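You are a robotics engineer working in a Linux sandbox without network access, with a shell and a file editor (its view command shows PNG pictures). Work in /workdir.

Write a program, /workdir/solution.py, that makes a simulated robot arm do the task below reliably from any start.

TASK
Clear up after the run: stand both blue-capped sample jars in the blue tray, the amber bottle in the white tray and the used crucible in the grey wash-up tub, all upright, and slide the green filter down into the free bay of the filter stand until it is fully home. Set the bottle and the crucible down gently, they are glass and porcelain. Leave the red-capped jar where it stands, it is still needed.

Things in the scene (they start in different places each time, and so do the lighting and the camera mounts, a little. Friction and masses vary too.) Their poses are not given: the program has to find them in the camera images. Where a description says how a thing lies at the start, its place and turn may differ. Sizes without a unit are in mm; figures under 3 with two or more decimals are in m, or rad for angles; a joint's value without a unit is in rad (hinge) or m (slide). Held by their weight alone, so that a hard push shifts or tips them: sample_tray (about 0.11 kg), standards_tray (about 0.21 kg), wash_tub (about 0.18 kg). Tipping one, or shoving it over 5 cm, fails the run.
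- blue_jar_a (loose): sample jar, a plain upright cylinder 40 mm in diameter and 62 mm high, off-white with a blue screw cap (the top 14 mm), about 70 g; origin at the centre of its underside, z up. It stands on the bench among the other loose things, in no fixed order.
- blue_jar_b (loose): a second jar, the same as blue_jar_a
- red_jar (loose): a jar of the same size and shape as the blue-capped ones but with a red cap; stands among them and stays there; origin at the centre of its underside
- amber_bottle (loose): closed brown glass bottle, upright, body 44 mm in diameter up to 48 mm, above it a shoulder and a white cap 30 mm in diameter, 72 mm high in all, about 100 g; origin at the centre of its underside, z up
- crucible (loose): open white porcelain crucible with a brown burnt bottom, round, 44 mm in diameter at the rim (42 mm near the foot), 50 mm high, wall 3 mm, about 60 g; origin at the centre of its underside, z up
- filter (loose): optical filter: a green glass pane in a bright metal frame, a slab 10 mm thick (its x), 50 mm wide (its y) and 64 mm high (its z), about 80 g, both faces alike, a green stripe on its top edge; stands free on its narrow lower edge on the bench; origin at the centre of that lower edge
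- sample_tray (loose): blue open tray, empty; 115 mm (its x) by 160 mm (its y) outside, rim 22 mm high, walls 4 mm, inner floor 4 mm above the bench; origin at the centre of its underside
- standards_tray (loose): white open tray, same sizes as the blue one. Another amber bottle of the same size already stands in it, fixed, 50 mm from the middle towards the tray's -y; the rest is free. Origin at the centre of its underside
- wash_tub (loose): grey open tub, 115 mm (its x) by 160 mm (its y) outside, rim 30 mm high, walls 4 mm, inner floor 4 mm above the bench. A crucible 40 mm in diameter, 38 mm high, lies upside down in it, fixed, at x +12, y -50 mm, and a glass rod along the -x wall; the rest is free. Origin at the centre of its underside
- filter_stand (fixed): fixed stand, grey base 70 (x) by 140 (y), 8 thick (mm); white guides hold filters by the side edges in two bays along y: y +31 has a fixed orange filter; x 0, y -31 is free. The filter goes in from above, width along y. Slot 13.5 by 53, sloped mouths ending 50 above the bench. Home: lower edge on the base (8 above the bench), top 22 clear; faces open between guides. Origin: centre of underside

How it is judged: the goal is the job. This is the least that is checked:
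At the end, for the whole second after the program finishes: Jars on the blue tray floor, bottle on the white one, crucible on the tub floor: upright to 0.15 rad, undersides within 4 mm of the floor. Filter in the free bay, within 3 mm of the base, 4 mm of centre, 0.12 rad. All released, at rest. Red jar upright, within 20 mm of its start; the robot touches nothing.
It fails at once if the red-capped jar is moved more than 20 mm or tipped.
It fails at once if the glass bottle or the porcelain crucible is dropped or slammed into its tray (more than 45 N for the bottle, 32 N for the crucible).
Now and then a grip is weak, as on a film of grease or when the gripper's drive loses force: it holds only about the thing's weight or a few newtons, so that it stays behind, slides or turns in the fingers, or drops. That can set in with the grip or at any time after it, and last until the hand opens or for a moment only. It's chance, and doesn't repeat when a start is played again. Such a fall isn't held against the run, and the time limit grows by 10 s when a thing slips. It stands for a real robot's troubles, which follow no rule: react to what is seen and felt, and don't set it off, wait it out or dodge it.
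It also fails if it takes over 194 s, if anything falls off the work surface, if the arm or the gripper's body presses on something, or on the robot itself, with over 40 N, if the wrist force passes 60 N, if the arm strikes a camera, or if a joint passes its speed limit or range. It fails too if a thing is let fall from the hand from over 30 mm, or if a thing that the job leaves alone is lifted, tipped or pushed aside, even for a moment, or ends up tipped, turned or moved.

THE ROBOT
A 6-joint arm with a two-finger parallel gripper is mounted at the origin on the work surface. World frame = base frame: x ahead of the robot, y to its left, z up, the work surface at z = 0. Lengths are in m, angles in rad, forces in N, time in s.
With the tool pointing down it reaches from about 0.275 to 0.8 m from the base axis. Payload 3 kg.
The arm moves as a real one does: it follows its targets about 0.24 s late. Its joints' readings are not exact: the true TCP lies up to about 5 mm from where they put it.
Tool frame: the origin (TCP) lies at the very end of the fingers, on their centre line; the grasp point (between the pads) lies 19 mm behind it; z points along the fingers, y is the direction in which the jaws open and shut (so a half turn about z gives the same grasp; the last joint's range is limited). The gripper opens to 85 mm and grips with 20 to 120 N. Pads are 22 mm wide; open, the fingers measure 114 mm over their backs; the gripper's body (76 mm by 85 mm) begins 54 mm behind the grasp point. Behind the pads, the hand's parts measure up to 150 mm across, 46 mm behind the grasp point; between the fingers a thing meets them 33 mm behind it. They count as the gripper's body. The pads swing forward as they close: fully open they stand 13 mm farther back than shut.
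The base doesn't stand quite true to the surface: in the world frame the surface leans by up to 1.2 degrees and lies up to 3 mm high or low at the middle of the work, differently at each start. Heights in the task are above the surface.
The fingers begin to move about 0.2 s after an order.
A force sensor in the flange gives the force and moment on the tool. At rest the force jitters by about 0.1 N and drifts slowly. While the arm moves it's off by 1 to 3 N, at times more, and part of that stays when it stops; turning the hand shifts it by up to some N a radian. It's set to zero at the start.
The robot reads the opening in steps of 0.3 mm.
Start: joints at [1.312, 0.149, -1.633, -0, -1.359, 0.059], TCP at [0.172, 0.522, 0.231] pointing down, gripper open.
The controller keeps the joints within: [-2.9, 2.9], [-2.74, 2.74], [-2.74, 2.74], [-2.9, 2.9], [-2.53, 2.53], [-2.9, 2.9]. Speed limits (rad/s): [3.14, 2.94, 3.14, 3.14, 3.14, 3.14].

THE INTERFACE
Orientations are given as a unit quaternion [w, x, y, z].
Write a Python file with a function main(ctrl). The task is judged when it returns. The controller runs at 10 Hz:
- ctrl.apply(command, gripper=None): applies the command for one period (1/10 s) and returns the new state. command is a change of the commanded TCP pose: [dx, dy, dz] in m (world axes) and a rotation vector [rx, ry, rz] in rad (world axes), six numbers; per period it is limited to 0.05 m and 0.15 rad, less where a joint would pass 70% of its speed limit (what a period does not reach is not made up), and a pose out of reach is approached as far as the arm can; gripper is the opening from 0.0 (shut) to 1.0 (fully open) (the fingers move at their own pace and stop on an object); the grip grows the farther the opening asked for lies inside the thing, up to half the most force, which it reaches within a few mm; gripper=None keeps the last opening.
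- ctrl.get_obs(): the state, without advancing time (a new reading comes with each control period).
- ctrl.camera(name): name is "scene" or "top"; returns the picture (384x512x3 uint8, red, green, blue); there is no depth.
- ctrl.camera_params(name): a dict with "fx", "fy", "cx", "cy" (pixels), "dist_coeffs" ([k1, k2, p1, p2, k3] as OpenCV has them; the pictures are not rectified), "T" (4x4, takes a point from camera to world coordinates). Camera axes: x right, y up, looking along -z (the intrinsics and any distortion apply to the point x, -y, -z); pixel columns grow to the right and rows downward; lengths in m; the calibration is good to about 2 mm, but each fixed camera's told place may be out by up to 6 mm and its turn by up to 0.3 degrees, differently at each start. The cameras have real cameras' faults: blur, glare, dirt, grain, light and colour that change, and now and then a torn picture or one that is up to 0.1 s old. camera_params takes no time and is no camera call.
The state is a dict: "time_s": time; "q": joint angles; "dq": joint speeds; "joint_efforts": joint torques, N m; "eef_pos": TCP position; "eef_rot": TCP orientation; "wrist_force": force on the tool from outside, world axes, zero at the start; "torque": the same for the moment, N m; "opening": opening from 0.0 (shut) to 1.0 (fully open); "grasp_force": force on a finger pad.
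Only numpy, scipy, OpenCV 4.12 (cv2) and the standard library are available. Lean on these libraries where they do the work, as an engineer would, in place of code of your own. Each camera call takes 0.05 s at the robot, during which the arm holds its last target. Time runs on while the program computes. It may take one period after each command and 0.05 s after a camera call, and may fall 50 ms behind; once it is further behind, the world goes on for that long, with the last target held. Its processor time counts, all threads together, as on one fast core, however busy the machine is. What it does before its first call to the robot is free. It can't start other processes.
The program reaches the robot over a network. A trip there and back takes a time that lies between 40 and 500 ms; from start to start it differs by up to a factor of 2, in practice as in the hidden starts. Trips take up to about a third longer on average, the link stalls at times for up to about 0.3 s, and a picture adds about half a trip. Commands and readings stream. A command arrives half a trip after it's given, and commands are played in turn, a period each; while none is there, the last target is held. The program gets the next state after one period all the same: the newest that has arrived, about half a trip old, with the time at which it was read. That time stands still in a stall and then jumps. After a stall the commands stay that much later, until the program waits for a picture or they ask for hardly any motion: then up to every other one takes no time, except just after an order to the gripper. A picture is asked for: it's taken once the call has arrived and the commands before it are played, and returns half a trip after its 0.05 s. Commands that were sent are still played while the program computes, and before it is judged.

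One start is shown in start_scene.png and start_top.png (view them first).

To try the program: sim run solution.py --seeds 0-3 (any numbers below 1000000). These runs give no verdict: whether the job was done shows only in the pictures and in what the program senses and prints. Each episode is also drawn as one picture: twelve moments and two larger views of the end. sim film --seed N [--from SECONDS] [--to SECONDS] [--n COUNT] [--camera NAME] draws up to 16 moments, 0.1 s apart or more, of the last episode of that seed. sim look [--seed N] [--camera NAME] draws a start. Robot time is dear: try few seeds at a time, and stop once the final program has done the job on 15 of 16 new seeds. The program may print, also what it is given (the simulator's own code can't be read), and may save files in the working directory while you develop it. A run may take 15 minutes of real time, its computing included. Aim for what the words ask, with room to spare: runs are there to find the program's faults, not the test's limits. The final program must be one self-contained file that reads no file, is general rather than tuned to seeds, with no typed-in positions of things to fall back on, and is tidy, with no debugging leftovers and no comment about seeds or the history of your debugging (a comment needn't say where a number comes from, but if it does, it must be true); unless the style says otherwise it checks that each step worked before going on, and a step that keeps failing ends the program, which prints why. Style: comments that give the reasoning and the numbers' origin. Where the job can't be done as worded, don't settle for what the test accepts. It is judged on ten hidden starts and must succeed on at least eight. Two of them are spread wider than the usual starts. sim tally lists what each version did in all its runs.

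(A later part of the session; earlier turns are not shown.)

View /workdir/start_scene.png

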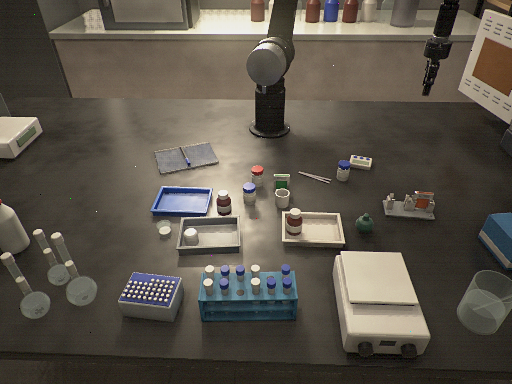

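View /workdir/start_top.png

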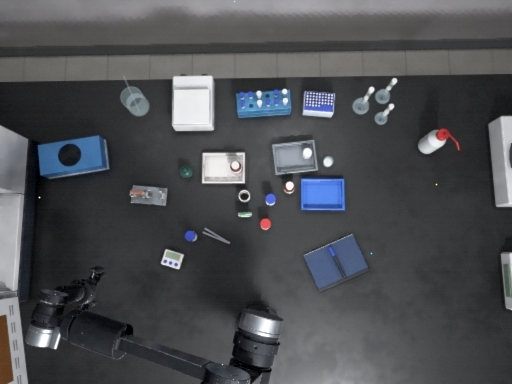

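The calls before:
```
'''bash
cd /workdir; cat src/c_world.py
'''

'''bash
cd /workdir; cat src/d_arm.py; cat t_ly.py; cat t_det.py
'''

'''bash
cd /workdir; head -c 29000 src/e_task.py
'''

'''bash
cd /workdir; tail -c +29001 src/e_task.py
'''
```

```text
# ------------------------------------------------------------- world model

FIXTURES = {"stand": (35, 70), "blue tray": (57.5, 80), "white tray": (57.5, 80), "tub": (57.5, 80)}  # half sizes, mm
SMALL = ["red jar", "bottle", "blue jar", "blue jar", "filter", "beaker", "bulb", "crucible"]
ORNAMENTS = ["beaker", "bulb"]
TRAY_FLOOR = 4 * MM
BAY = np.array([0, -31, 8]) * MM  # the free bay's floor in the stand's frame
# The searched part of the bench: all that the arm reaches in front of its base.
WORK_AREA = Grid((0.23, -0.56), (186, 374))
# Ways to rest, each to be turned about the vertical: upright, on the side (the filter: flat), on the filter's edge.
UPRIGHT, LYING = np.eye(3), turn([0, 1, 0], np.pi / 2)
ON_EDGE = LYING @ turn(UP, np.pi / 2)


@dataclass(eq=False)
class Thing:
    name: str
    spot: int = -1                 # its centre, as an index into World.spots
    rot: np.ndarray = None         # relative to the bench

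    @property
    def shape(self):
        return SHAPES[self.name]

    @property
    def upright(self):
        return self.rot[2, 2] > 0.5

    @property
    def yaw(self):
        """Of its x axis when upright, otherwise the way its top points."""
        x, y = self.rot[:2, 0 if self.upright else 2]
        return np.arctan2(y, x)


class World:
    """Everything seen and felt goes into one least-squares estimate of the two
    cameras' errors, the bench's lean, the arm's error and where things are.
    Each source alone is out by up to a centimetre; the slot allows under 2 mm."""

    # Spreads, about half of each limit the task states. Per camera: place, turn. Bench: height, two slopes.
    # Arm: outward, sideways and upward error, then the change of each per metre of reach.
    PRIOR = np.array(2 * (3 * [3 * MM] + 3 * [0.003]) + [2 * MM, 0.01, 0.01] + 3 * [2 * MM] + 3 * [0.008])
    # Trial runs of this arm kept showing its TCP about 3 mm inward and 2.5 mm to the left of its reading.
    USUAL = np.r_[np.zeros(15), -3 * MM, 2.5 * MM, np.zeros(4)]
    MIDDLE = np.array([0.52, 0.0])

    def __init__(self, cameras):
        self.cameras = cameras
        self.errors = self.USUAL.copy()
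        self.spots = np.zeros((0, 3))      # x, y, height above the bench; for a hold: x, y, z in the tool frame
        self.spot_priors = np.zeros((0, 2, 3))
        self.sightings, self.holds, self.things = [], [], []
        self.backdrops = {}                # per camera: the first picture without the loose things

    def bench(self, xy):
        return self.errors[12] + (np.asarray(xy)[..., :2] - self.MIDDLE) @ self.errors[13:15]

    @property
    def lean(self):
        return turn([self.errors[14], -self.errors[13], 0], 1.0)

    def arm_error(self, tcp):
        """True TCP minus reported TCP. Joint offsets make it turn with the arm."""
        reach = np.linalg.norm(tcp[..., :2], axis=-1, keepdims=True)
        outward = tcp * [1, 1, 0] / reach
        error = self.errors[15:18] + (reach - self.MIDDLE[0]) * self.errors[18:21]
        return error[..., :1] * outward + error[..., 1:2] * np.cross(UP, outward) + error[..., 2:] * UP

    def point(self, spot):
        return self.spots[spot] + np.multiply.outer(self.bench(self.spots[spot]), UP)

    def add_spot(self, value, sigma):
        self.spots = np.vstack([self.spots, value])
        self.spot_priors = np.concatenate([self.spot_priors, [[value, sigma]]])
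        return len(self.spots) - 1

    def fixture_under(self, xy):
        return next((t for t in self.things if t.name in FIXTURES and self.footprint_distance(t, xy[:2]) == 0), None)

    def floor(self, thing, xy):
        """Height above the bench of what the thing would rest on at xy."""
        fixture = None if thing.name in FIXTURES else self.fixture_under(xy)
        return 0.0 if fixture is None else BAY[2] if fixture.name == "stand" else TRAY_FLOOR

    def put(self, thing, xy, rot):
        """Record that the thing now rests at about xy."""
        thing.rot = rot
        thing.spot = self.add_spot([*xy[:2], self.floor(thing, xy) + thing.shape.rise(rot)], [30 * MM, 30 * MM, 0.3 * MM])

    def resting(self, thing, xy, rot):
        """The body the thing would be if it rested at xy."""
        height = self.bench(xy) + self.floor(thing, xy) + thing.shape.rise(rot)
        return Body.around(thing.shape, np.r_[xy[:2], height], self.lean @ rot)

    def body(self, thing):
        return Body.around(thing.shape, self.point(thing.spot), self.lean @ thing.rot)

    def bodies(self, but=None):
        return [self.body(t) for t in self.things if t is not but]

    def find(self, name):
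        return next(t for t in self.things if t.name == name)

    def add_sighting(self, camera, spot, seen):
        self.sightings.append((self.cameras.index(camera), spot, *seen.pixel, seen.sigma))

    def add_hold(self, spot, hold, tcp, rot, sigma):
        """The thing's centre was at `spot` while it sat at `hold` in the hand."""
        self.holds.append((spot, hold, tcp, rot, sigma))

    def solve(self):
        sightings = np.array(self.sightings)
        which, spots = sightings[:, 0], sightings[:, 1].astype(int)
        holds = [np.array(column) for column in zip(*self.holds)]

        def soften(residual):
            """Beyond about two spreads a measurement loses its pull."""
            return 2 * np.sign(residual) * np.sqrt(np.log1p((residual / 2) ** 2))

        def residuals(x):
            self.errors, self.spots = x[:len(self.PRIOR)] * self.PRIOR, x[len(self.PRIOR):].reshape(-1, 3) * MM
            parts = [(self.errors - self.USUAL) / self.PRIOR, (self.spots - self.spot_priors[:, 0]) / self.spot_priors[:, 1]]
            for i, camera in enumerate(self.cameras):
                camera.correct(self.errors[6 * i:6 * i + 6])
                rows = sightings[which == i]
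                parts.append(soften((camera.project(self.point(spots[which == i])) - rows[:, 2:4]) / rows[:, 4:]))
            if holds:
                spot, hold, tcp, rot, sigma = holds
                in_hand = np.einsum("ni,nij->nj", self.point(spot) - tcp - self.arm_error(tcp), rot)
                parts.append(soften((in_hand - self.spots[hold]) / sigma))
            return np.concatenate([p.ravel() for p in parts])

        start = np.r_[self.errors / self.PRIOR, self.spots.ravel() / MM]
        residuals(least_squares(residuals, start, x_scale="jac", max_nfev=15, ftol=1e-3).x)

    def footprint_distance(self, thing, xy):
        """Distance from xy to the ground a thing covers (0 inside)."""
        offset = xy - self.spots[thing.spot, :2]
        if thing.name in FIXTURES:
            local = np.abs(offset @ thing.rot[:2, :2]) - np.array(FIXTURES[thing.name]) * MM
            return np.linalg.norm(np.maximum(local, 0), axis=-1)
        return np.maximum(np.linalg.norm(offset, axis=-1) - (5 if thing.name == "filter" else 21) * MM, 0)

    def search(self, images, thing):
        """The best unclaimed place and turn for an upright thing on both cameras'
        joint evidence: (score, turn, the place according to each camera)."""
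        big = thing.name in FIXTURES
        # Trays and stand lie about square to the bench; the filter may face any way.
        yaws = np.arange(-3, 4) * 0.13 if big else np.arange(10) * np.pi / 10 if thing.name == "filter" else [0.0]
        slack = 3 if big else 1  # cells by which the cameras may disagree; the big things bring them into line
        places = WORK_AREA.places
        free = (np.abs(np.linalg.norm(places, axis=2) - 0.55) < 0.25) | (thing.name in ORNAMENTS)  # within reach
        for other in self.things:
            free &= self.footprint_distance(other, places) > (30 if big else 16) * MM
        views = list(zip(self.cameras, images))
        maps = [[WORK_AREA.likeness(camera, image, Body(thing.shape, UP * self.bench(self.MIDDLE), turn(UP, yaw)),
                                    (94 if big else 62) * (1 + camera.overhead)) for camera, image in views]
                for yaw in yaws]
        # An overexposed camera has less to say.
        joint = np.array([np.average([cv2.dilate(m, np.ones((2 * slack + 1,) * 2)) for m in pair], axis=0,
                                     weights=[1 / camera.exposure for camera in self.cameras]) for pair in maps])
        peaks = []
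        for _ in range(2):
            row, col = np.unravel_index(np.argmax(cv2.GaussianBlur(joint.max(0), (5, 5), 1) * free), free.shape)
            k = joint[:, row, col].argmax()
            window = np.s_[max(row - slack - 1, 0):row + slack + 2, max(col - slack - 1, 0):col + slack + 2]
            peaks.append((joint[k, row, col], turn(UP, yaws[k]),
                          [places[window].reshape(-1, 2)[m[window].argmax()] for m in maps[k]]))
            free &= np.linalg.norm(places - places[row, col], axis=2) > 0.1
        if not big or peaks[0][0] > peaks[1][0] + 0.12:
            return peaks[0]
        # Under glare a notebook can rival a tray; only the real one fits edge for edge.
        return max(peaks, key=lambda peak: peak[0] + np.mean(
            [self.sight(thing, self.resting(thing, xy, peak[1]), *view).quality for xy, view in zip(peak[2], views)]))

    def sight(self, thing, body, camera, image, novelty=None):
        turns = thing.name in FIXTURES or thing.name == "filter" or body.rot[2, 2] < 0.5
        return refine(camera, image, body, self.bodies(but=thing), UP if turns else None,
                      novelty=novelty, backdrop=self.backdrops.get(camera))

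    def record(self, thing, sightings):
        """Take in one sighting of the thing per camera."""
        for camera, seen in zip(self.cameras, sightings):
            if thing.name in FIXTURES and thing.name != "stand":
                seen.sigma *= 2  # wide things are only roughly a single point
            self.add_sighting(camera, thing.spot, seen)
        angle = np.average([s.angle for s in sightings], weights=[s.angle_sigma ** -2 for s in sightings])
        thing.rot = turn(UP, angle) @ thing.rot

    def survey(self, images):
        """Find everything, the most distinct things first. They bring the two
        cameras into line and rule out ground for those that follow."""
        views = list(zip(self.cameras, images))
        for name in [*FIXTURES, *SMALL]:
            thing = Thing(name)
            score, rot, places = self.search(images, thing)
            if score < 0.3:
                if name in ORNAMENTS:
                    continue
                raise Failure(f"cannot find the {name} in the pictures")
            self.put(thing, np.mean(places, 0), rot)
            self.things.append(thing)
            if name not in ORNAMENTS:  # those need only be kept clear of
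                self.record(thing, [self.sight(thing, self.resting(thing, xy, rot), *view) for xy, view in zip(places, views)])
            if name in ("tub", "bottle", SMALL[-1]):
                self.solve()
        # Now that all neighbours are known, measure everything afresh.
        self.sightings = []
        for thing in self.things:
            if thing.name not in ORNAMENTS:
                self.record(thing, [self.sight(thing, self.body(thing), *view) for view in views])
        self.solve()
        loose = [self.body(t) for t in self.things if t.name in SMALL and t.name not in ORNAMENTS]
        for camera, image in views:
            self.backdrops[camera] = np.where(camera.silhouettes(loose, image.shape)[..., None], surroundings(image), image)

    def view(self, camera, image):
        return camera, image, novelty_map(image, self.backdrops[camera])

    def best_guess(self, thing, views, xy, radius):
        """(score, place, turn, sightings) of the best match within `radius` of xy for a thing
        that may have fallen or rolled, upright or not, on the bench or in a tray."""
        grid = Grid(xy[:2] - radius, 2 * (int(2 * radius / CELL),))
        others = [t for t in self.things if t is not thing and t.name not in FIXTURES]
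        free = [~camera.silhouettes([self.body(t) for t in others], image.shape) for camera, image, _ in views]
        room = np.all([self.footprint_distance(t, grid.places) > 6 * MM for t in others], axis=0)
        circle = np.arange(16) * np.pi / 8
        ways = ([(UPRIGHT, circle[:8]), (LYING, circle), (ON_EDGE, circle)] if thing.name == "filter"
                else [(UPRIGHT, [0.0]), (LYING, circle)])
        results = []
        for way, yaws in ways:
            found = []
            for yaw in yaws:
                body = self.resting(thing, xy, turn(UP, yaw) @ way)
                gains = sum(cv2.dilate(grid.gain(*view, mask, body), np.ones((2, 2))) for view, mask in zip(views, free))
                cell = np.unravel_index(np.argmax(np.where(room, gains, -np.inf)), gains.shape)
                found.append((gains[cell], grid.places[cell] - CELL / 2, turn(UP, yaw) @ way))
            # The fine fit decides between the two ends, and for the nearly square crucible between all headings.
            best = np.argmax([entry[0] for entry in found])
            rivals = [0] if way is UPRIGHT else range(0, 16, 2 if thing.name == "crucible" else 8)
            fits = []
            for gain, place, rot in (found[(best + k) % len(found)] for k in rivals):
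                sightings = [self.sight(thing, self.resting(thing, place, rot), *view) for view in views]
                fits.append((gain + sum(s.gain for s in sightings), place, rot, sightings))
            results.append(max(fits, key=lambda fit: fit[0] * np.prod([max(s.quality, 0.01) for s in fit[3]])))
        print("DBG refind", thing.name, [(round(float(r[0]), 1), (r[1] - xy[:2]).round(3).tolist()) for r in results])
        return max(results, key=lambda result: result[0])

    def refind(self, thing, views, xy, left_there):
        """Update a thing that was last known near xy. Returns whether it was found. Scores run
        from about 4 (the crucible in the grey tub) to 200; bare ground gives about 0, but so can a thing
        under veiling glare. If it was `left_there` and still fits, only a clear rival displaces that belief."""
        fits = left_there and self.misses(thing, views)[1][0] < 1.2
        guess = self.best_guess(thing, views, xy, 0.12)
        if guess[0] < 12:
            wider = self.best_guess(thing, views, xy, 0.33)
            guess = wider if wider[0] > 2 * max(guess[0], 0) + 5 else guess
        score, place, rot, sightings = guess
        if score < (6 if fits else 1):
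            return fits
        self.put(thing, place, rot)
        self.record(thing, sightings)
        self.solve()
        return True

    def misses(self, thing, views):
        """Sightings of the thing, and their distances in pixels from where it is believed to be."""
        body = self.body(thing)
        sightings = [self.sight(thing, body, *view) for view in views]
        return sightings, [np.linalg.norm(s.pixel - view[0].project(body.centre)) for s, view in zip(sightings, views)]

    def check(self, thing, views):
        """The sightings if the views show the thing about where it is believed to be, otherwise None."""
        sightings, misses = self.misses(thing, views)
        # Per pixel, a thing that is there mostly brings a novelty of 0.01 or more, an empty spot under 0.005.
        present = sum(s.novelty for s in sightings) > 0.006 * sum(s.area for s in sightings)
        # A pixel is about 3 mm. The filter's height in its bay shows in the scene camera.
        close = max(misses) < 2.7 and (thing.name != "filter" or misses[0] < 1.3)
        print("DBG check", thing.name, np.round(misses, 1), [round(float(s.novelty / max(s.area, 1)), 3) for s in sightings])
        return sightings if present and close else None
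```

```text
# --------------------------------------------------------------------- arm

PERIOD = 0.1
FULL_OPENING = 85 * MM
TOOL_TO_HAND = np.diag([1.0, -1.0, -1.0])


class Slip(Exception):
    """The thing has left the fingers; the argument is where the TCP was."""


def hand_rot(pose):
    """A pose is [x, y, z, yaw, pitch about the jaw axis, lean about x, lean about y]."""
    return turn([pose[5], pose[6], 0], 1.0) @ turn(UP, pose[3]) @ turn([0, 1, 0], pose[4])


def raised(pose, z):
    return np.r_[pose[:2], z, pose[3:]]


def level(pose):
    return np.r_[pose[:4], 0.0, pose[5:]]


def reachable(pose):
    """Whether a leaning hand leaves elbow and wrist well bent. Straightened, either can flip
    over, the elbow down onto the bench. The lengths were fitted to this arm's joint readings."""
    shoulder, upper_arm, forearm, hand = 0.28, 0.375, 0.5, 0.318
    pointing = -hand_rot(pose)[:, 2]
    wrist = pose[:3] - hand * pointing - shoulder * UP
    span, outward = np.linalg.norm(wrist), heading(np.arctan2(wrist[1], wrist[0]))
    if not 0.29 < span < 0.82:
        return False
    slope = np.arcsin(wrist[2] / span) - np.arccos((forearm ** 2 + span ** 2 - upper_arm ** 2) / (2 * forearm * span))
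    along, under = (np.cos(a) * outward + np.sin(a) * UP for a in (slope, slope - np.pi / 2))
    return bool(0.45 < np.arccos(pointing @ along) < 2.3 and pointing @ under > 0.05)


class Arm:
    def __init__(self, ctrl):
        self.ctrl, self.state = ctrl, ctrl.get_obs()
        self.pose = np.r_[self.tcp, np.arctan2(self.rot[1, 0], self.rot[0, 0]), 0, 0, 0]
        self.sent_rot = self.rot
        self.asked = FULL_OPENING
        self.holding = False
        self.forces = [self.force]

    @property
    def tcp(self):
        return np.array(self.state["eef_pos"], float)

    @property
    def rot(self):
        return Rotation.from_quat(np.roll(self.state["eef_rot"], -1)).as_matrix() @ TOOL_TO_HAND

    @property
    def force(self):
        return np.array(self.state["wrist_force"], float)

    @property
    def opening(self):
        return self.state["opening"] * FULL_OPENING

    @property
    def resting_force(self):
        """The sensor's offset changes with every move, so it is read anew at each stop."""
        return np.median(self.forces[-4:], axis=0)

    def step(self, pose=None, opening=None):
        pose = self.pose if pose is None else np.array(pose, float)
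        rot = hand_rot(pose)
        command = np.r_[pose[:3] - self.pose[:3], Rotation.from_matrix(rot @ self.sent_rot.T).as_rotvec()]
        if opening is not None:
            self.asked = opening
        self.state = self.ctrl.apply(command, None if opening is None else float(np.clip(opening / FULL_OPENING, 0, 1)))
        self.pose, self.sent_rot = pose, rot
        self.forces.append(self.force)
        # Fingers that have reached the opening asked for have nothing between them.
        if self.holding and self.opening < self.asked + 1.5 * MM and self.state["grasp_force"] < 1:
            self.holding = False
            raise Slip(self.tcp)

    def move(self, *poses, speed=0.3, opening=None, guard=None):
        """Straight lines through the poses with the corners rounded. Turning at
        1 rad/s and moving at 0.3 m/s keeps every joint under the controller's
        limit, beyond which it would drop part of a command. Returns False if
        the force changes by more than `guard` on the way."""
        path, rest = [self.pose], self.resting_force
        for pose in poses:
            change = pose - path[-1]
            seconds = max(np.linalg.norm(change[:3]) / speed, abs(change[3]) + 1.5 * abs(change[4]), PERIOD)
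            path += list(np.linspace(path[-1], pose, int(np.ceil(seconds / PERIOD)) + 1)[1:])
        path = np.array(2 * path[:1] + path[1:] + 2 * path[-1:])
        for pose in (path[:-2] + path[1:-1] + path[2:]) / 3:
            self.step(pose, opening)
            opening = None
            if guard and np.linalg.norm(self.force - rest) > guard:
                self.step(raised(self.pose, min(self.tcp[2] + 5 * MM, self.pose[2] + 45 * MM)))
                return False
        return True

    def settle(self, guard=None):
        """Wait until fresh readings show the arm at rest, then count from where it is."""
        still, rest = 0, self.resting_force
        for waited in range(30):
            time, tcp = self.state["time_s"], self.tcp
            self.step()
            if guard and np.linalg.norm(self.force - rest) > guard:
                self.step(raised(self.pose, min(self.tcp[2] + 5 * MM, self.pose[2] + 45 * MM)))
                return False
            if self.state["time_s"] > time:
                calm = np.linalg.norm(self.tcp - tcp) < 0.5 * MM and np.abs(self.state["dq"]).max() < 0.02
                arrived = np.linalg.norm(self.tcp - self.pose[:3]) < 2 * MM or waited > 12
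                still = still + 1 if calm and arrived else 0
                if still >= 2 and waited >= 3:
                    break
        self.pose = np.r_[self.tcp, self.pose[3:]]
        if Rotation.from_matrix(self.rot @ self.sent_rot.T).magnitude() > 0.02:
            self.sent_rot = self.rot  # part of a turn was dropped: the next step makes it up
        return True

    def reach(self, pose):
        """Move and come to rest; once more if part of the way was dropped."""
        for _ in range(2):
            if np.abs(pose - self.pose).max() > 1e-6:
                self.move(pose, speed=0.1)
            self.settle()
            if np.linalg.norm(self.tcp - pose[:3]) < 2.5 * MM and np.abs(self.rot - hand_rot(pose)).max() < 0.02:
                break

    def wait(self, periods):
        for _ in range(periods):
            self.step()

    def set_fingers(self, opening, speed):
        for value in np.linspace(self.asked, opening, int(abs(opening - self.asked) / speed / PERIOD) + 2)[1:]:
            self.step(opening=value)

    def await_fingers(self):
        """They start 0.2 s after the order, and the reading comes later still."""
        for waited in range(20):
            time, opening = self.state["time_s"], self.opening
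            self.step()
            done = abs(self.opening - self.asked) < 1.5 * MM or self.state["grasp_force"] > 1
            if waited >= 3 and done and self.state["time_s"] > time and abs(self.opening - opening) < 0.4 * MM:
                return

    def creep(self, lowest, lead):
        """One step down, to at most `lead` below the last position read. Contact
        stiffness is 10 to 15 N/mm, so this bounds the force however late the
        readings are; with the usual 0.4 s of delay the speed is lead / 0.4 s."""
        return max(self.pose[2] - lead / 3, min(self.tcp[2] - lead, self.pose[2]), lowest)

    def touch_down(self, lowest, lead):
        """Lower until the held thing stands; `lead` maps a height to the lead
        allowed there. Returns whether contact was felt above `lowest`."""
        rest = self.resting_force[2]
        for _ in range(200):
            self.step(raised(self.pose, self.creep(lowest, lead(self.tcp[2]))))
            # Creeping disturbs the sensor by under 1 N, and the thing's weight is 1 N at most.
            if self.force[2] - rest > 3:
                self.step(raised(self.pose, self.tcp[2]))
                return True
            if self.tcp[2] < lowest + 0.7 * MM:
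                break
        return False


from t_held import *
import glob
for i,ks in(('56755',(0,2)),('56475',(0,1,4,5,6))):
  D,w=load(glob.glob(f'data/r_*{i}.pkl')[0])
  for k in ks:
    d=D['dumps'][k];setw(w,d);views=[w.view(c,i) for c,i in zip(w.cameras,d['images'])];t=w.find('crucible')
    g=w.best_guess(t,views,d['xy'],.06);p=g[1];o=[]
    for y in np.arange(8)*np.pi/4:
        ss=[w.sight(t,w.resting(t,p,turn(UP,y)@LYING),*v) for v in views]
        o.append('%4.1f/%4.1f:%2.0f q%2.0f+%2.0f'%(y+ss[0].angle,y+ss[1].angle,ss[0].gain+ss[1].gain,ss[0].quality*100,ss[1].quality*100))
    print(k,'%.1f'%np.arctan2(g[2][1,2],g[2][0,2]),' | '.join(o))
import pickle,glob,sys,time
exec(''.join(open(f'src/{n}.py').read() for n in('a_models','b_vision','c_world')))
cv2.setNumThreads(1);np.set_printoptions(precision=1,suppress=True,linewidth=200)
fs=sorted(glob.glob('data/g_*.pkl'))
_s=World.search
def srch(self,images,thing):
    b=_s(self,images,thing);t=Thing(thing.name);self.put(t,np.mean(b[2],0),b[1]);self.things.append(t)
    thing.second=_s(self,images,thing)[0];self.things.pop();thing.score=b[0];return b
World.search=srch
def run(i):
    d=pickle.load(open(fs[i],'rb'))
    cams=[Camera(d[c+'_p']) for c in('scene','top')]
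    ims=[c.develop(d[n]) for c,n in zip(cams,('scene','top'))]
    t=time.process_time();w=World(cams);w.survey(ims);t=time.process_time()-t
    res=[np.linalg.norm(w.cameras[int(c)].project(w.point(int(s)))-[u,v]) for c,s,u,v,sg in w.sightings]
    print(i,' '.join('%s %2.0f/%2.0f'%(x.name[:3],x.score*100,x.second*100) for x in w.things),'t%.1f'%t,'rms %.2f max %.2f %s'%(np.sqrt(np.mean(np.square(res))),max(res),w.things[np.argmax(res)//2].name[:4]),flush=True)
    out=[]
    for cam,im in zip(cams,ims):
        im=cv2.resize(np.clip(im*255,0,255).astype(np.uint8)[:,:,::-1],None,fx=2,fy=2)
        for k,th in enumerate(w.things):
            b=w.body(th);p=cam.project(b.world(b.shape.points))*2+.5
            cv2.polylines(im,[cv2.convexHull((p*16).astype(np.int32))],True,(0,255,255),1,cv2.LINE_AA,4);cv2.putText(im,th.name[:3],tuple(p.min(0).astype(int)),0,.45,(255,0,255),1)
        out.append(im[210:530,180:820])
    return out,[(t.name,*w.spots[t.spot,:2],t.yaw) for t in w.things]
from multiprocessing import Pool
R=Pool(4).map(run,range(len(fs)));L=[r[0][1] for r in R]
for k in range(2): cv2.imwrite(f'pics/d{k}.png',np.vstack([np.hstack(L[k*12+r*3:k*12+r*3+3]) for r in range(4)]))
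np.set_printoptions(precision=3)
for n in SHAPES:
    a=np.array([x[1:] for r in R for x in r[1] if x[0]==n]);print('99',n,a.min(0),a.max(0))
```

```text
# -------------------------------------------------------------------- task

@dataclass
class Recipe:
    home: str
    width: float        # between the pads
    depth: float        # of the fingertips above the thing's underside
    early_lead: float   # while creeping down (see Arm.creep), where only a thing that has slid can touch
    lead: float         # for the last 8 mm


# Depths put the pads on the upper part, above the centre of mass, and keep the top under the
# palm (52 mm behind the fingertips). The filter's leaves the fingertips above the guides when home.
# At 15 N/mm the leads keep the bottle well under its 45 N and the crucible under its 32 N.
RECIPES = {
    "blue jar": Recipe("blue tray", 40 * MM, 26 * MM, 3.0 * MM, 2.0 * MM),
    "bottle": Recipe("white tray", 43.7 * MM, 27 * MM, 2.1 * MM, 1.7 * MM),
    "crucible": Recipe("tub", 43.7 * MM, 23 * MM, 1.6 * MM, 1.3 * MM),
    "filter": Recipe("stand", 10 * MM, 43 * MM, 3.0 * MM, 1.6 * MM),
}
MOUTH = 42 * MM          # the guides' tops above the bay's floor
TRAVEL_HEIGHT = 0.11     # of the empty fingertips; the tallest thing reaches 76 mm
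RELEASE_GAP = 14 * MM
REACH = 0.8              # beyond this the bench holds equipment that is not surveyed
AMPLE = 13 * MM          # a gap that needs no widening
FIRM = 45                # N; a sound grip reads about 60


@dataclass
class Plan:
    gap: float           # to the nearest other thing
    pose: np.ndarray
    opening: float
    width: float


@dataclass
class Grip:
    """How a thing sits in the hand."""
    hold: int            # its centre in the hand frame, as an index into World.spots
    rot: np.ndarray      # its turn in the hand frame
    width: float

    @property
    def upright_pitch(self):
        return -np.arctan2(self.rot[0, 2], self.rot[2, 2])


def envelope(points, sign):
    """Of the points in each 2.5 mm cell of the floor plan, the highest (+1) or the lowest (-1)."""
    points = points[np.argsort(-sign * points[:, 2])]
    return points[np.unique(np.round(points[:, :2] / (2.5 * MM)) @ [1, 4096], return_index=True)[1]]


class Planner:
    """Chooses hand poses and routes from the world model."""

    def __init__(self, world, arm):
        self.world, self.arm = world, arm

    def pose(self, tcp, yaw, pitch=0.0):
        """The pose to command for a true TCP, with yaw and pitch relative to the bench."""
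        world = self.world
        return np.r_[tcp - world.arm_error(tcp), yaw, pitch, world.errors[14], -world.errors[13]]

    def nearest_pose(self, tcp, yaw, pitch=0.0):
        """Of the two ways round that give the same grasp, the nearer one that joint 6 allows."""
        azimuth = np.arctan2(tcp[1], tcp[0])
        ways = [(yaw + k * np.pi, pitch * (-1) ** k) for k in range(-3, 4) if abs(yaw + k * np.pi - azimuth) < 2.0]
        return self.pose(tcp, *min(ways, key=lambda way: abs(way[0] - self.arm.pose[3])))

    def holding(self, thing, grip, foot, yaw, pitch):
        """The pose at which the held thing rests on the point `foot`."""
        pose = self.pose(foot, yaw, pitch)
        rot = hand_rot(pose)
        pose[:3] += self.world.lean[:, 2] * thing.shape.rise(self.world.lean.T @ rot @ grip.rot)
        pose[:3] -= rot @ self.world.spots[grip.hold]
        return pose

    def obstacles(self, but, near, radius):
        """The other things within `radius` as columns: the highest point in each 2.5 mm cell."""
        bodies = [b for b in self.world.bodies(but) if np.linalg.norm(b.pos[:2] - near[:2]) < radius + 0.1]
        points = np.vstack([np.zeros((0, 3))] + [b.world(b.shape.cloud) for b in bodies])
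        raised_enough = points[:, 2] - self.world.bench(points) > 12 * MM  # not the trays' floors
        return envelope(points[raised_enough & (np.linalg.norm(points[:, :2] - near[:2], axis=1) < radius)], +1)

    def hand_clearance(self, pose, opening, obstacles):
        """The least gap, up to AMPLE, while the hand comes straight down to the pose."""
        points = hand_shape(round(opening / MM)).cloud @ hand_rot(pose).T + pose[:3] + self.world.arm_error(pose[:3])
        gap = min(REACH - points[points[:, 2] < 0.13, 0].max(), AMPLE)
        points = envelope(points[points[:, 2] < obstacles[:, 2].max(initial=-1) + AMPLE], -1)
        pairs = KDTree(points[:, :2]).sparse_distance_matrix(KDTree(obstacles[:, :2]), AMPLE, output_type="ndarray")
        above = np.maximum(points[pairs["i"], 2] - obstacles[pairs["j"], 2], 0)
        return np.hypot(pairs["v"], above).min(initial=gap)

    def widest(self, pose, width, obstacles):
        """Open so that the fingers are about as far from the thing as from its neighbours."""
        openings = [min(width + spare, FULL_OPENING) for spare in (26 * MM, 18 * MM, 11 * MM)]
        plans = (Plan(min(self.hand_clearance(pose, opening, obstacles), (opening - width) / 2), pose, opening, width)
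                 for opening in openings)
        best = next(plans)
        return best if best.gap > 9 * MM else max([best, *plans], key=lambda plan: plan.gap)

    def grasp(self, thing):
        return self.grasp_upright(thing) if thing.upright else self.grasp_fallen(thing)

    def grasp_upright(self, thing):
        recipe = RECIPES[thing.name]
        tcp = self.world.body(thing).world(UP * recipe.depth)
        obstacles = self.obstacles(thing, tcp, 0.11)
        yaws = [thing.yaw + np.pi / 2] if thing.name == "filter" else np.arange(12) * np.pi / 12
        plans = [self.widest(self.nearest_pose(tcp, yaw), recipe.width, obstacles) for yaw in yaws]
        # The cameras know x least well, and the jaws forgive most in their own direction.
        return max(plans, key=lambda plan: plan.gap + 2 * MM * abs(np.sin(plan.pose[3]))
                   - 0.5 * MM * abs(plan.pose[3] - self.arm.pose[3]))

    def grasp_fallen(self, thing):
        """With the hand leaning 45 degrees towards the thing's top, a quarter turn stands it up.
        Where there is no room or reach for that, take it from straight above, across or
        by its ends, to lay it somewhere better."""
        body, rise = self.world.body(thing), thing.shape.rise(thing.rot)
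        flat = rise < 10 * MM
        width = 50 * MM if flat else RECIPES[thing.name].width
        obstacles = self.obstacles(thing, body.centre, 0.2)
        axis = body.rot[:, 2]
        # The pads' middle goes on the axis; a flat filter is lower than that, and the pads' corners must do.
        tcp = body.centre + 3 * MM * axis - (-2 * MM * UP if flat else 12 * MM * (axis + UP) / np.sqrt(2))
        leaning = self.widest(self.nearest_pose(tcp, thing.yaw, np.pi / 4), width, obstacles)
        if reachable(leaning.pose) and leaning.gap > 4.5 * MM:
            return leaning
        length, low = thing.shape.height, -3 * MM if flat else -9 * MM
        # (yaw, width, fingertips above the centre); beside a tray's wall they must stay above its rim.
        ways = [(thing.yaw, width, low), (thing.yaw + np.pi / 2, length, low)]
        tray = self.world.fixture_under(body.centre)
        if tray and tray.name in RIMS and not flat:
            ways.append((thing.yaw + np.pi / 2, length, (RIMS[tray.name] + 4) * MM - TRAY_FLOOR - rise))
        plans = [self.widest(self.nearest_pose(body.centre + UP * (tips - setback(span)), yaw), span, obstacles)
                 for yaw, span, tips in ways]
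        return max(plans + [leaning] * reachable(leaning.pose), key=lambda plan: plan.gap)

    def best_place(self, thing, grip, feet, pitch, yaw_cost):
        """The roomiest resting pose for hand and thing; `feet` are (point, cost) pairs."""
        spots = []
        for foot, cost in feet:
            distance = np.linalg.norm(self.obstacles(thing, foot, 0.1)[:, :2] - foot[:2], axis=1)
            spots.append((min(distance.min(initial=1) - 22 * MM, 16 * MM) - cost, foot))
        options = []
        for room, foot in sorted(spots, key=lambda spot: -spot[0])[:3]:
            obstacles = self.obstacles(thing, foot, 0.2 if abs(pitch) > 0.3 else 0.11)
            for yaw in np.arctan2(foot[1], foot[0]) + np.linspace(-2, 2, 13):
                pose = self.holding(thing, grip, foot, yaw, pitch)
                gap = self.hand_clearance(pose, min(grip.width + RELEASE_GAP, FULL_OPENING), obstacles)
                cost = yaw_cost(yaw) + 0.3 * MM * abs(yaw - self.arm.pose[3]) + (not reachable(pose))
                options.append((room + gap - cost, pose))
        return max(options, key=lambda option: option[0])[1]

    def place_in_tray(self, thing, grip):
        tray = self.world.find(RECIPES[thing.name].home)
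        frame = self.world.body(tray)
        # The first jar leaves room for the second. The jaws take turns along and across
        # the tray, as each release tells the camera's error in the jaws' direction.
        first_jar = thing.name == "blue jar" and not any(self.is_home(t) for t in self.world.things
                                                         if t.name == thing.name and t is not thing)
        wanted_y = -32 * MM if first_jar else 32 * MM
        wanted_yaw = tray.yaw + (0 if first_jar or thing.name == "bottle" else np.pi / 2)
        feet = [(frame.world(np.array([x, y, TRAY_FLOOR])), 0.1 * np.hypot(x, y - wanted_y))
                for x, y in product(np.array([0, -12, 12]) * MM, np.array([-44, -32, -16, 0, 16, 32, 44]) * MM)]
        return self.best_place(thing, grip, feet, grip.upright_pitch,
                               lambda yaw: 3 * MM * abs(wrap(yaw - wanted_yaw, np.pi)))

    def place_on_bench(self, thing, grip, pitch):
        """A bare spot in the middle of the arm's reach. What is laid there points 60 degrees
        off straight out: the hand can lean along it either way, and the scene camera sees one end."""
        world, top = self.world, self.world.cameras[1]
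        image = world.backdrops[top]
        # Flat odds and ends are not in the world model, but they show in the backdrop.
        clutter = np.abs(image - surroundings(image)).max(2) > 0.2
        clutter = cv2.blur(np.float32(clutter), (19, 19)) > 0.03
        feet = []
        for radius, azimuth in product(np.linspace(0.42, 0.62, 6), np.linspace(-0.7, 0.7, 19)):
            foot = radius * heading(azimuth)
            foot[2] = world.bench(foot)
            room = min(world.footprint_distance(t, foot[:2]) for t in world.things if t is not thing)
            col, row = np.round(top.project(foot)).astype(int)
            feet.append((foot, 0.03 * np.linalg.norm(foot - self.arm.tcp) + max(0.09 - room, 0) + 0.05 * clutter[row, col]))
        feet = sorted(feet, key=lambda entry: entry[1])[:6]
        azimuth = np.arctan2(feet[0][0][1], feet[0][0][0])
        top_yaw = np.arctan2(grip.rot[1, 2], grip.rot[0, 2])
        return self.best_place(thing, grip, feet, pitch,
                               lambda yaw: 10 * MM * abs(np.cos(yaw + top_yaw - azimuth) - 0.5))

    def seated(self, thing, grip):
        """The pose that has the filter, as it sits in the hand, fully home."""
        stand = self.world.find("stand")
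        foot = self.world.body(stand).world(BAY)
        return self.holding(thing, grip, foot, self.nearest_pose(foot, stand.yaw + np.pi / 2)[3], grip.upright_pitch)

    def is_home(self, thing):
        home = self.world.find(RECIPES[thing.name].home)
        offset = ((self.world.spots[thing.spot] - self.world.spots[home.spot]) @ home.rot)[:2]
        if thing.name == "filter":
            return thing.upright and np.linalg.norm(offset - BAY[:2]) < 6 * MM
        return thing.upright and (np.abs(offset) < np.array([38, 60]) * MM).all()

    def route(self, thing, grip, goal):
        """Three poses (above the start, on the way, above the goal) for a low route that keeps
        away from the other things, and from the red jar above all, in case this one falls."""
        world, start = self.world, self.arm.pose
        outline = Body.around(thing.shape, world.spots[grip.hold], grip.rot).world(thing.shape.points)
        hang = -min((outline @ turn([0, 1, 0], pitch)[2]).min() for pitch in (start[4], 0, goal[4]))
        points = self.obstacles(thing, start, 2.0)[::4]
        heights = points[:, 2] - world.bench(points)
        red = world.spots[world.find("red jar").spot, :2]
        middle, run = (start[:2] + goal[:2]) / 2, goal[:2] - start[:2]
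        side = np.array([-run[1], run[0]]) / max(np.linalg.norm(run), MM)
        routes = []
        for along, aside in [(0, 0), *product((-0.3, 0, 0.3), (-0.16, -0.08, 0.08, 0.16))]:
            via = middle + along * run + aside * side
            if aside and not 0.34 < np.linalg.norm(via) < 0.7:
                continue
            track = np.vstack([np.linspace(start[:2], via, 25), np.linspace(via, goal[:2], 25)])
            distance = cdist(track, points[:, :2]).min(0)
            # With the arm's lag, the thing sweeps 48 mm to each side and may have slid 22 mm lower.
            # The hand's knuckles sweep 90 mm, from 45 mm above the fingertips.
            height = max(heights[distance < 48 * MM].max(initial=13 * MM) + 22 * MM + hang,
                         heights[distance < 90 * MM].max(initial=0) - 10 * MM)
            length = np.linalg.norm(np.diff(track, axis=0), axis=1).sum()
            danger = max(0.1 - np.linalg.norm(track - red, axis=1).min(), 0)
            routes.append((length + 3 * height + 6 * danger, height, via, np.linalg.norm(via - start[:2]) / max(length, MM)))
        _, height, via, share = min(routes, key=lambda route: route[0])
        via = np.r_[via, (start + share * (goal - start))[2:]]
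        return [raised(pose, world.bench(pose) + height) for pose in (start, via, goal)]


class Job:
    def __init__(self, ctrl):
        self.ctrl = ctrl
        self.scene, self.top = Camera(ctrl.camera_params("scene")), Camera(ctrl.camera_params("top"))
        self.world, self.arm = World([self.scene, self.top]), Arm(ctrl)
        self.planner = Planner(self.world, self.arm)

    def say(self, text):
        print(f"{self.arm.state['time_s']:6.1f} s  {text}")

    def picture(self, camera, count=3):
        return camera.develop([self.ctrl.camera("top" if camera is self.top else "scene") for _ in range(count)])

    def hand_body(self):
        tcp = self.arm.tcp
        return Body(hand_shape(round(self.arm.opening / MM)), tcp + self.world.arm_error(tcp), self.arm.rot)

    # ---- with an empty hand

    def rise(self):
        """Straight up, slowly at first: the arm swerves a few mm when it sets off briskly."""
        arm = self.arm
        clear = self.world.bench(arm.pose) + TRAVEL_HEIGHT + 20 * MM
        if arm.pose[2] < clear - 25 * MM:
            arm.move(raised(arm.pose, arm.pose[2] + 8 * MM), speed=0.04)
            arm.move(raised(arm.pose, clear), speed=0.2)
        if abs(arm.pose[4]) > 0.3:
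            arm.move(level(arm.pose))

    def go_over(self, pose, opening):
        self.rise()
        above = raised(pose, self.world.bench(pose) + TRAVEL_HEIGHT)
        self.arm.move(level(above), opening=opening)
        self.arm.reach(above)

    def stand_back(self, xy):
        """Swing the arm to the side, clear of both cameras' view of the bench, and look."""
        arm = self.arm
        self.rise()
        azimuth = np.arctan2(arm.pose[1], arm.pose[0])
        side = 1.25 * np.sign(azimuth if xy is None or abs(xy[1]) < 0.25 else -xy[1])
        vias = [self.planner.nearest_pose(0.42 * heading(a) + 0.2 * UP, arm.pose[3] - azimuth + a)
                for a in np.linspace(azimuth, side, int(abs(side - azimuth) / 0.7) + 2)[1:]]
        for via in vias:
            via[3] = arm.pose[3] - azimuth + np.arctan2(via[1], via[0])
        arm.move(*vias)
        arm.settle()
        images = [self.picture(camera) for camera in self.world.cameras]
        DUMP(self, None, xy, images)
        return [self.world.view(*pair) for pair in zip(self.world.cameras, images)]

    def sight_hand(self, plan):
        """Before the first grasp, see where the scene camera puts the hand; it
        shows best with the jaws across the line of sight."""
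        world = self.world
        self.go_over(self.planner.nearest_pose(plan.pose[:3], 0.0), plan.opening)
        image, hand = self.picture(self.scene), self.hand_body()
        starts = [Body(hand.shape, hand.pos + UP * dz, hand.rot) for dz in (-6 * MM, 6 * MM)]
        seen = max((refine(self.scene, image, start, world.bodies(), steps=8, backdrop=world.backdrops[self.scene])
                    for start in starts),
                   key=lambda sighting: sighting.quality)
        spot = world.add_spot(hand.centre, 3 * [30 * MM])
        hold = world.add_spot(UP * hand.shape.height / 2, [0.7 * MM, 0.7 * MM, 2 * MM])
        world.add_sighting(self.scene, spot, seen)
        world.add_hold(spot, hold, self.arm.tcp, self.arm.rot, 3 * [0.5 * MM])
        world.solve()
        self.say(f"DBG hand {seen.pixel - self.scene.project(hand.centre)} q {seen.quality:.2f}")

    def descend_to(self, thing, plan):
        """Bring the open fingers down around the thing; False if they meet something."""
        arm, pose = self.arm, plan.pose
        self.go_over(pose, plan.opening)
        body = self.world.body(thing)
        top = body.world(thing.shape.points)[:, 2].max()
        arm.move(raised(pose, min(top + 10 * MM, arm.pose[2])), speed=0.15)
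        if thing.upright and plan.gap > 6 * MM:
            return arm.move(pose, speed=0.06, guard=10) and arm.settle(guard=10)
        # Where a finger may meet something, only a creep keeps the force within bounds.
        # A flat filter offers just 10 mm to hold by, so there the fingers feel for the bench.
        flat = thing.shape.rise(thing.rot) < 10 * MM
        arm.settle()
        felt = arm.touch_down(pose[2] - 10 * MM * flat, lambda z: 2.8 * MM)
        if arm.tcp[2] > pose[2] + 6 * MM:
            return False
        # The pads swing forward as they close.
        arm.reach(raised(arm.pose, arm.tcp[2] + felt * (setback(plan.opening) - setback(plan.width) + 1 * MM)))
        return True

    def grasp(self, thing, plan):
        """Take the thing and lift it just clear. Returns the grip, or None with the hand open."""
        arm, world = self.arm, self.world
        if not self.descend_to(thing, plan):
            self.say(f"the fingers met something on the way down to the {thing.name}")
            return None
        low = arm.pose
        for _ in range(3):
            # Close slowly, easing the thing to the middle, and only lightly until it is off the
            # bench: under full load the pads swing forward and would press it down with 30 N.
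            arm.set_fingers(plan.width - 0.8 * MM, speed=0.05)
            arm.wait(4)
            if arm.state["grasp_force"] < 3:
                arm.step(opening=plan.width - 1.8 * MM)
                arm.wait(2)
            tcp, hand, body = arm.tcp, self.hand_body(), world.body(thing)
            arm.move(raised(low, low[2] + 7 * MM), speed=0.02)
            arm.step(opening=max(plan.width - 9 * MM, 0))
            arm.wait(2)
            arm.await_fingers()
            self.say(f"DBG grip {arm.opening / MM:.1f} mm {arm.state['grasp_force']:.0f} N peak {np.max(arm.forces[-22:], 0)[2] - arm.forces[-23][2]:.0f}")
            fits = abs(arm.opening - plan.width + 1.5 * MM) < 3.5 * MM
            if fits and arm.state["grasp_force"] > FIRM:
                arm.holding = True
                hold = world.add_spot((body.centre - hand.pos) @ hand.rot * [1, 0, 1], [10 * MM, 0.3 * MM, 10 * MM])
                # Closing pushes the thing along the jaws' direction, so that says nothing of where it stood.
                world.add_hold(thing.spot, hold, tcp, hand.rot, [0.7 * MM, 1.0, 1.2 * MM])
                return Grip(hold, hand.rot.T @ body.rot, plan.width)
            self.say(f"poor grip on the {thing.name}: {arm.opening / MM:.0f} mm, {arm.state['grasp_force']:.0f} N")
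            arm.touch_down(low[2], lambda z: RECIPES[thing.name].early_lead)
            self.open_hand(min(plan.opening, plan.width + RELEASE_GAP))
            if not fits:
                break
            arm.reach(low)
        return None

    def open_hand(self, opening):
        self.arm.holding = False
        self.arm.step(opening=min(opening, FULL_OPENING))
        self.arm.await_fingers()

    # ---- with a thing in the hand

    def carry(self, thing, grip, goal):
        """To a stop above `goal`, and no lower than it. A leaning hand is set straight for the way."""
        arm = self.arm
        start, via, end = self.planner.route(thing, grip, goal)
        end[2] = max(end[2], goal[2])
        arm.move(start, speed=0.1)
        if abs(start[4]) > 0.3:
            arm.move(level(start))
        arm.move(level(via), level(end), speed=0.2)
        arm.reach(end)

    def set_down(self, thing, grip, pose):
        """Carry the thing to `pose`, lower it by feel and let go. Returns whether it touched
        where it was due to, still firmly held."""
        arm, world, recipe = self.arm, self.world, RECIPES[thing.name]
        # Had it slid in the fingers it could hang up to 24 mm lower, so the care starts that high.
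        above = raised(pose, pose[2] + 24 * MM)
        self.carry(thing, grip, above)
        arm.move(above, speed=0.1)
        arm.settle()
        felt = arm.touch_down(pose[2] - 7 * MM, lambda z: recipe.early_lead if z > pose[2] + 8 * MM else recipe.lead)
        tcp, hand = arm.tcp, self.hand_body()
        sound = felt and abs(tcp[2] - pose[2]) < 4.5 * MM and arm.state["grasp_force"] > FIRM
        self.say(f"DBG touch {felt} {(tcp[2] - pose[2]) / MM:.1f} mm grip {arm.opening / MM:.1f} {arm.state['grasp_force']:.0f}")
        self.open_hand(grip.width + RELEASE_GAP)
        self.say(f"DBG peak {np.max(arm.forces[-10:], 0)[2] - arm.forces[-1][2]:.0f}")
        world.put(thing, hand.world(world.spots[grip.hold]), world.lean.T @ hand_rot(pose) @ grip.rot)
        if sound and abs(pose[4]) < 0.3:  # the arm's error is modelled for a hand pointing down
            world.add_hold(thing.spot, grip.hold, tcp, hand.rot, [1.0 * MM, 0.5 * MM, 0.6 * MM])
        self.rise()
        return sound

    def confirm(self, thing):
        """Whether the scene camera shows the thing where the hand has just left it. As the
        hand knows that place well, the sighting also calibrates the camera."""
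        world = self.world
        self.arm.wait(3)
        sightings = world.check(thing, [world.view(self.scene, self.picture(self.scene))])
        if sightings is None:
            return False
        seen, = sightings
        world.add_sighting(self.scene, thing.spot, seen)
        world.solve()
        return True

    def sight_held_filter(self, thing, grip):
        """See how the filter hangs, face on to the scene camera and just above the stand."""
        world, arm = self.world, self.arm
        image, hand = self.picture(self.scene, 4), self.hand_body()
        centre, axis = hand.world(world.spots[grip.hold]), hand.rot[:, 1]
        expected, others = self.scene.project(centre), world.bodies(but=thing) + [hand]

        def unmoved(seen, angle):
            """Within what fit and calibration can be out by. A slide would show lower in the picture."""
            right, down = seen.pixel - expected
            return abs(angle) < 0.09 and abs(right) < 1.8 and -2.5 < down < 1.2

        fits = []
        for slid, turned in ((0, 0), (9 * MM, 0), (0, -0.25), (0, 0.25), (9 * MM, -0.25), (9 * MM, 0.25)):
            swing = turn(axis, turned)
            start = Body.around(thing.shape, hand.pos + swing @ (centre - hand.pos) - UP * slid, swing @ hand.rot @ grip.rot)
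            seen = refine(self.scene, image, start, others, axis, steps=8, backdrop=world.backdrops[self.scene])
            fits.append((seen, turned + seen.angle))
            if len(fits) == 1 and unmoved(*fits[0]):
                break
        seen, angle = max(fits, key=lambda fit: fit[0].quality)
        self.say(f"DBG held {seen.pixel - expected} ang {angle:.3f} sig {seen.sigma:.2f} {[(round(float(f[0].quality), 2), round(float(f[1]), 2)) for f in fits]}")
        if not unmoved(seen, angle):
            self.say("the filter has moved in the fingers")
            grip.hold = world.add_spot(world.spots[grip.hold], [20 * MM, 0.3 * MM, 20 * MM])
            grip.rot = turn([0, 1, 0], angle) @ grip.rot
        spot = world.add_spot(centre - UP * world.bench(centre), 3 * [30 * MM])
        world.add_sighting(self.scene, spot, seen)
        world.add_hold(spot, grip.hold, arm.tcp, arm.rot, 3 * [0.3 * MM])
        world.solve()

    def slide_in(self, home):
        """Lower the filter, giving way sideways to the sloped mouths and the
        guides. Returns how far above `home` it came to a stop."""
        arm = self.arm
        rest, stuck, lowest = arm.resting_force, 0, np.inf
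        for _ in range(250):
            force, height = arm.force - rest, arm.tcp[2] - home[2]
            pose = arm.pose.copy()
            sideways = np.linalg.norm(force[:2])
            if sideways > 1.2:  # below that it is the sensor's own noise
                pose[:2] += force[:2] / sideways * min(0.08 * MM * (sideways - 0.7), 0.3 * MM)
            if force[2] < 5:
                in_guides = 8 * MM < height < MOUTH - 12 * MM
                pose[2] = arm.creep(home[2] - 5 * MM, (3.2 if in_guides else 2.0) * MM)
            elif force[2] > 12:
                pose[2] += 0.2 * MM
            arm.step(pose)
            stuck, lowest = (0, height) if height < lowest - 0.4 * MM else (stuck + 1, lowest)
            if (height < 4 * MM and force[2] > 5 and stuck >= 2) or height < -4.3 * MM or stuck > 20:
                break
        self.say(f"DBG slide h {height / MM:.1f} f {force} moved {(arm.pose - home)[:2] / MM} grip {arm.state['grasp_force']:.0f}")
        return height

    def insert(self, thing, grip):
        arm, world, stand = self.arm, self.world, self.world.find("stand")
        home = self.planner.seated(thing, grip)
        viewing = home[2] + MOUTH + 28 * MM
        self.carry(thing, grip, raised(home, viewing))
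        # If the mouths do not catch it, try beside the estimate, first along x where that is weakest.
        for shift in [(0, 0), (4, 0), (-4, 0), (0, 4), (0, -4)]:
            arm.move(raised(arm.pose, viewing), speed=0.08)
            arm.settle()
            self.sight_held_filter(thing, grip)
            home = self.planner.seated(thing, grip)
            home[:2] += stand.rot[:2, :2] @ shift * MM
            arm.move(raised(home, arm.pose[2]), raised(home, home[2] + MOUTH + 6 * MM), speed=0.06)
            arm.settle()
            height = self.slide_in(home)
            # This deep it is well inside the guides, and stopped by the base if it has slid in the fingers.
            if height < MOUTH / 2:
                break
            self.say(f"the filter stopped {height / MM:.0f} mm short of home")
        else:
            raise Failure("the filter will not go into the bay")
        arm.step(raised(arm.pose, arm.tcp[2]))
        self.open_hand(grip.width + RELEASE_GAP)
        world.put(thing, world.body(stand).world(BAY), stand.rot)
        self.rise()
        return True

    # ---- the whole job

    def move_on(self, thing, plan, grip):
        """Take a held thing home or, if it is held the wrong way for that, one stage nearer."""
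        leaning = abs(plan.pose[4]) > 0.3
        if not thing.upright and (thing.name == "filter" or not leaning):
            pose = self.planner.place_on_bench(thing, grip, grip.upright_pitch if leaning else 0.0)
            return self.set_down(thing, grip, pose)
        if thing.name == "filter":
            return self.insert(thing, grip)
        return self.set_down(thing, grip, self.planner.place_in_tray(thing, grip))

    def look_for(self, thing, xy, views, left_there):
        if not self.world.refind(thing, views, xy, left_there):
            raise Failure(f"cannot find the {thing.name} again")
        self.say(f"the {thing.name} is {'upright' if thing.upright else 'lying'} at {self.world.spots[thing.spot, :2].round(3)}")
        self.say(f'DBG yaw {thing.yaw:.2f}')

    def review(self, things, views):
        for thing in things:
            if self.world.check(thing, views) is None:
                self.look_for(thing, self.world.point(thing.spot), views, left_there=True)

    def recover(self, thing, xy, left_there):
        """Something did not go as planned: see where the thing is now, and whether it struck others."""
        views = self.stand_back(xy)
        if left_there:
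            self.review([thing], views)
        else:
            self.look_for(thing, xy, views, left_there)
        self.review([t for t in self.world.things if t.name in RECIPES and t is not thing
                     and np.linalg.norm(self.world.spots[t.spot, :2] - xy[:2]) < 0.15], views)

    def put_away(self, thing):
        for _ in range(6):
            plan = self.planner.grasp(thing)
            self.say(f"DBG pla
```

```text
n {thing.name} gap {plan.gap / MM:.0f} pose {plan.pose[:5]} w {plan.width}")
            try:
                grip = self.grasp(thing, plan)
                sound = grip is not None and self.move_on(thing, plan, grip)
                # What has been laid down may roll, and now shows better which end is which.
                if not (sound and thing.upright and self.confirm(thing)):
                    self.recover(thing, self.world.point(thing.spot), left_there=grip is not None and thing.upright)
            except Slip as slip:
                self.say(f"the {thing.name} slipped out of the fingers")
                self.open_hand(plan.width + RELEASE_GAP)
                tcp, stand = slip.args[0], self.world.find("stand")
                bay = self.world.body(stand).world(BAY)
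                over_bay = thing.name == "filter" and np.linalg.norm((tcp - bay)[:2]) < 15 * MM
                if over_bay:  # it has probably dropped into place
                    self.world.put(thing, bay, stand.rot)
                self.recover(thing, tcp, left_there=over_bay)
            if self.planner.is_home(thing):
                self.say(f"the {thing.name} is put away")
                return
        raise Failure(f"six tries have not put the {thing.name} away")

    def next_of(self, waiting):
        """Things with room around them first, which makes room for the rest, and near ones
        before far ones. The filter goes last, when the calibration is at its best."""
        def priority(thing):
            distance = np.linalg.norm(self.world.point(thing.spot) - self.arm.pose[:3])
            return min(self.planner.grasp(thing).gap, 8 * MM) - 8 * MM * (thing.name == "filter") - 0.002 * distance

        return max(waiting, key=priority) if len(waiting) > 1 else waiting[0]

    def run(self):
        world = self.world
        world.survey([self.picture(camera, 5) for camera in world.cameras])
        things = [t for t in world.things if t.name in RECIPES]
        self.sight_hand(self.planner.grasp(self.next_of(things)))
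        HOOK(self, things)
        for _ in range(3):
            while waiting := [t for t in things if not self.planner.is_home(t)]:
                self.put_away(self.next_of(waiting))
            # Something put away early may have been knocked since.
            self.review(things, self.stand_back(None))
            if all(self.planner.is_home(t) for t in things):
                self.say("everything is put away")
                return
        raise Failure("things keep leaving their places")


def main(ctrl):
    cv2.setNumThreads(1)
    try:
        Job(ctrl).run()
    except Failure as failure:
        print("Stopped:", failure)
```

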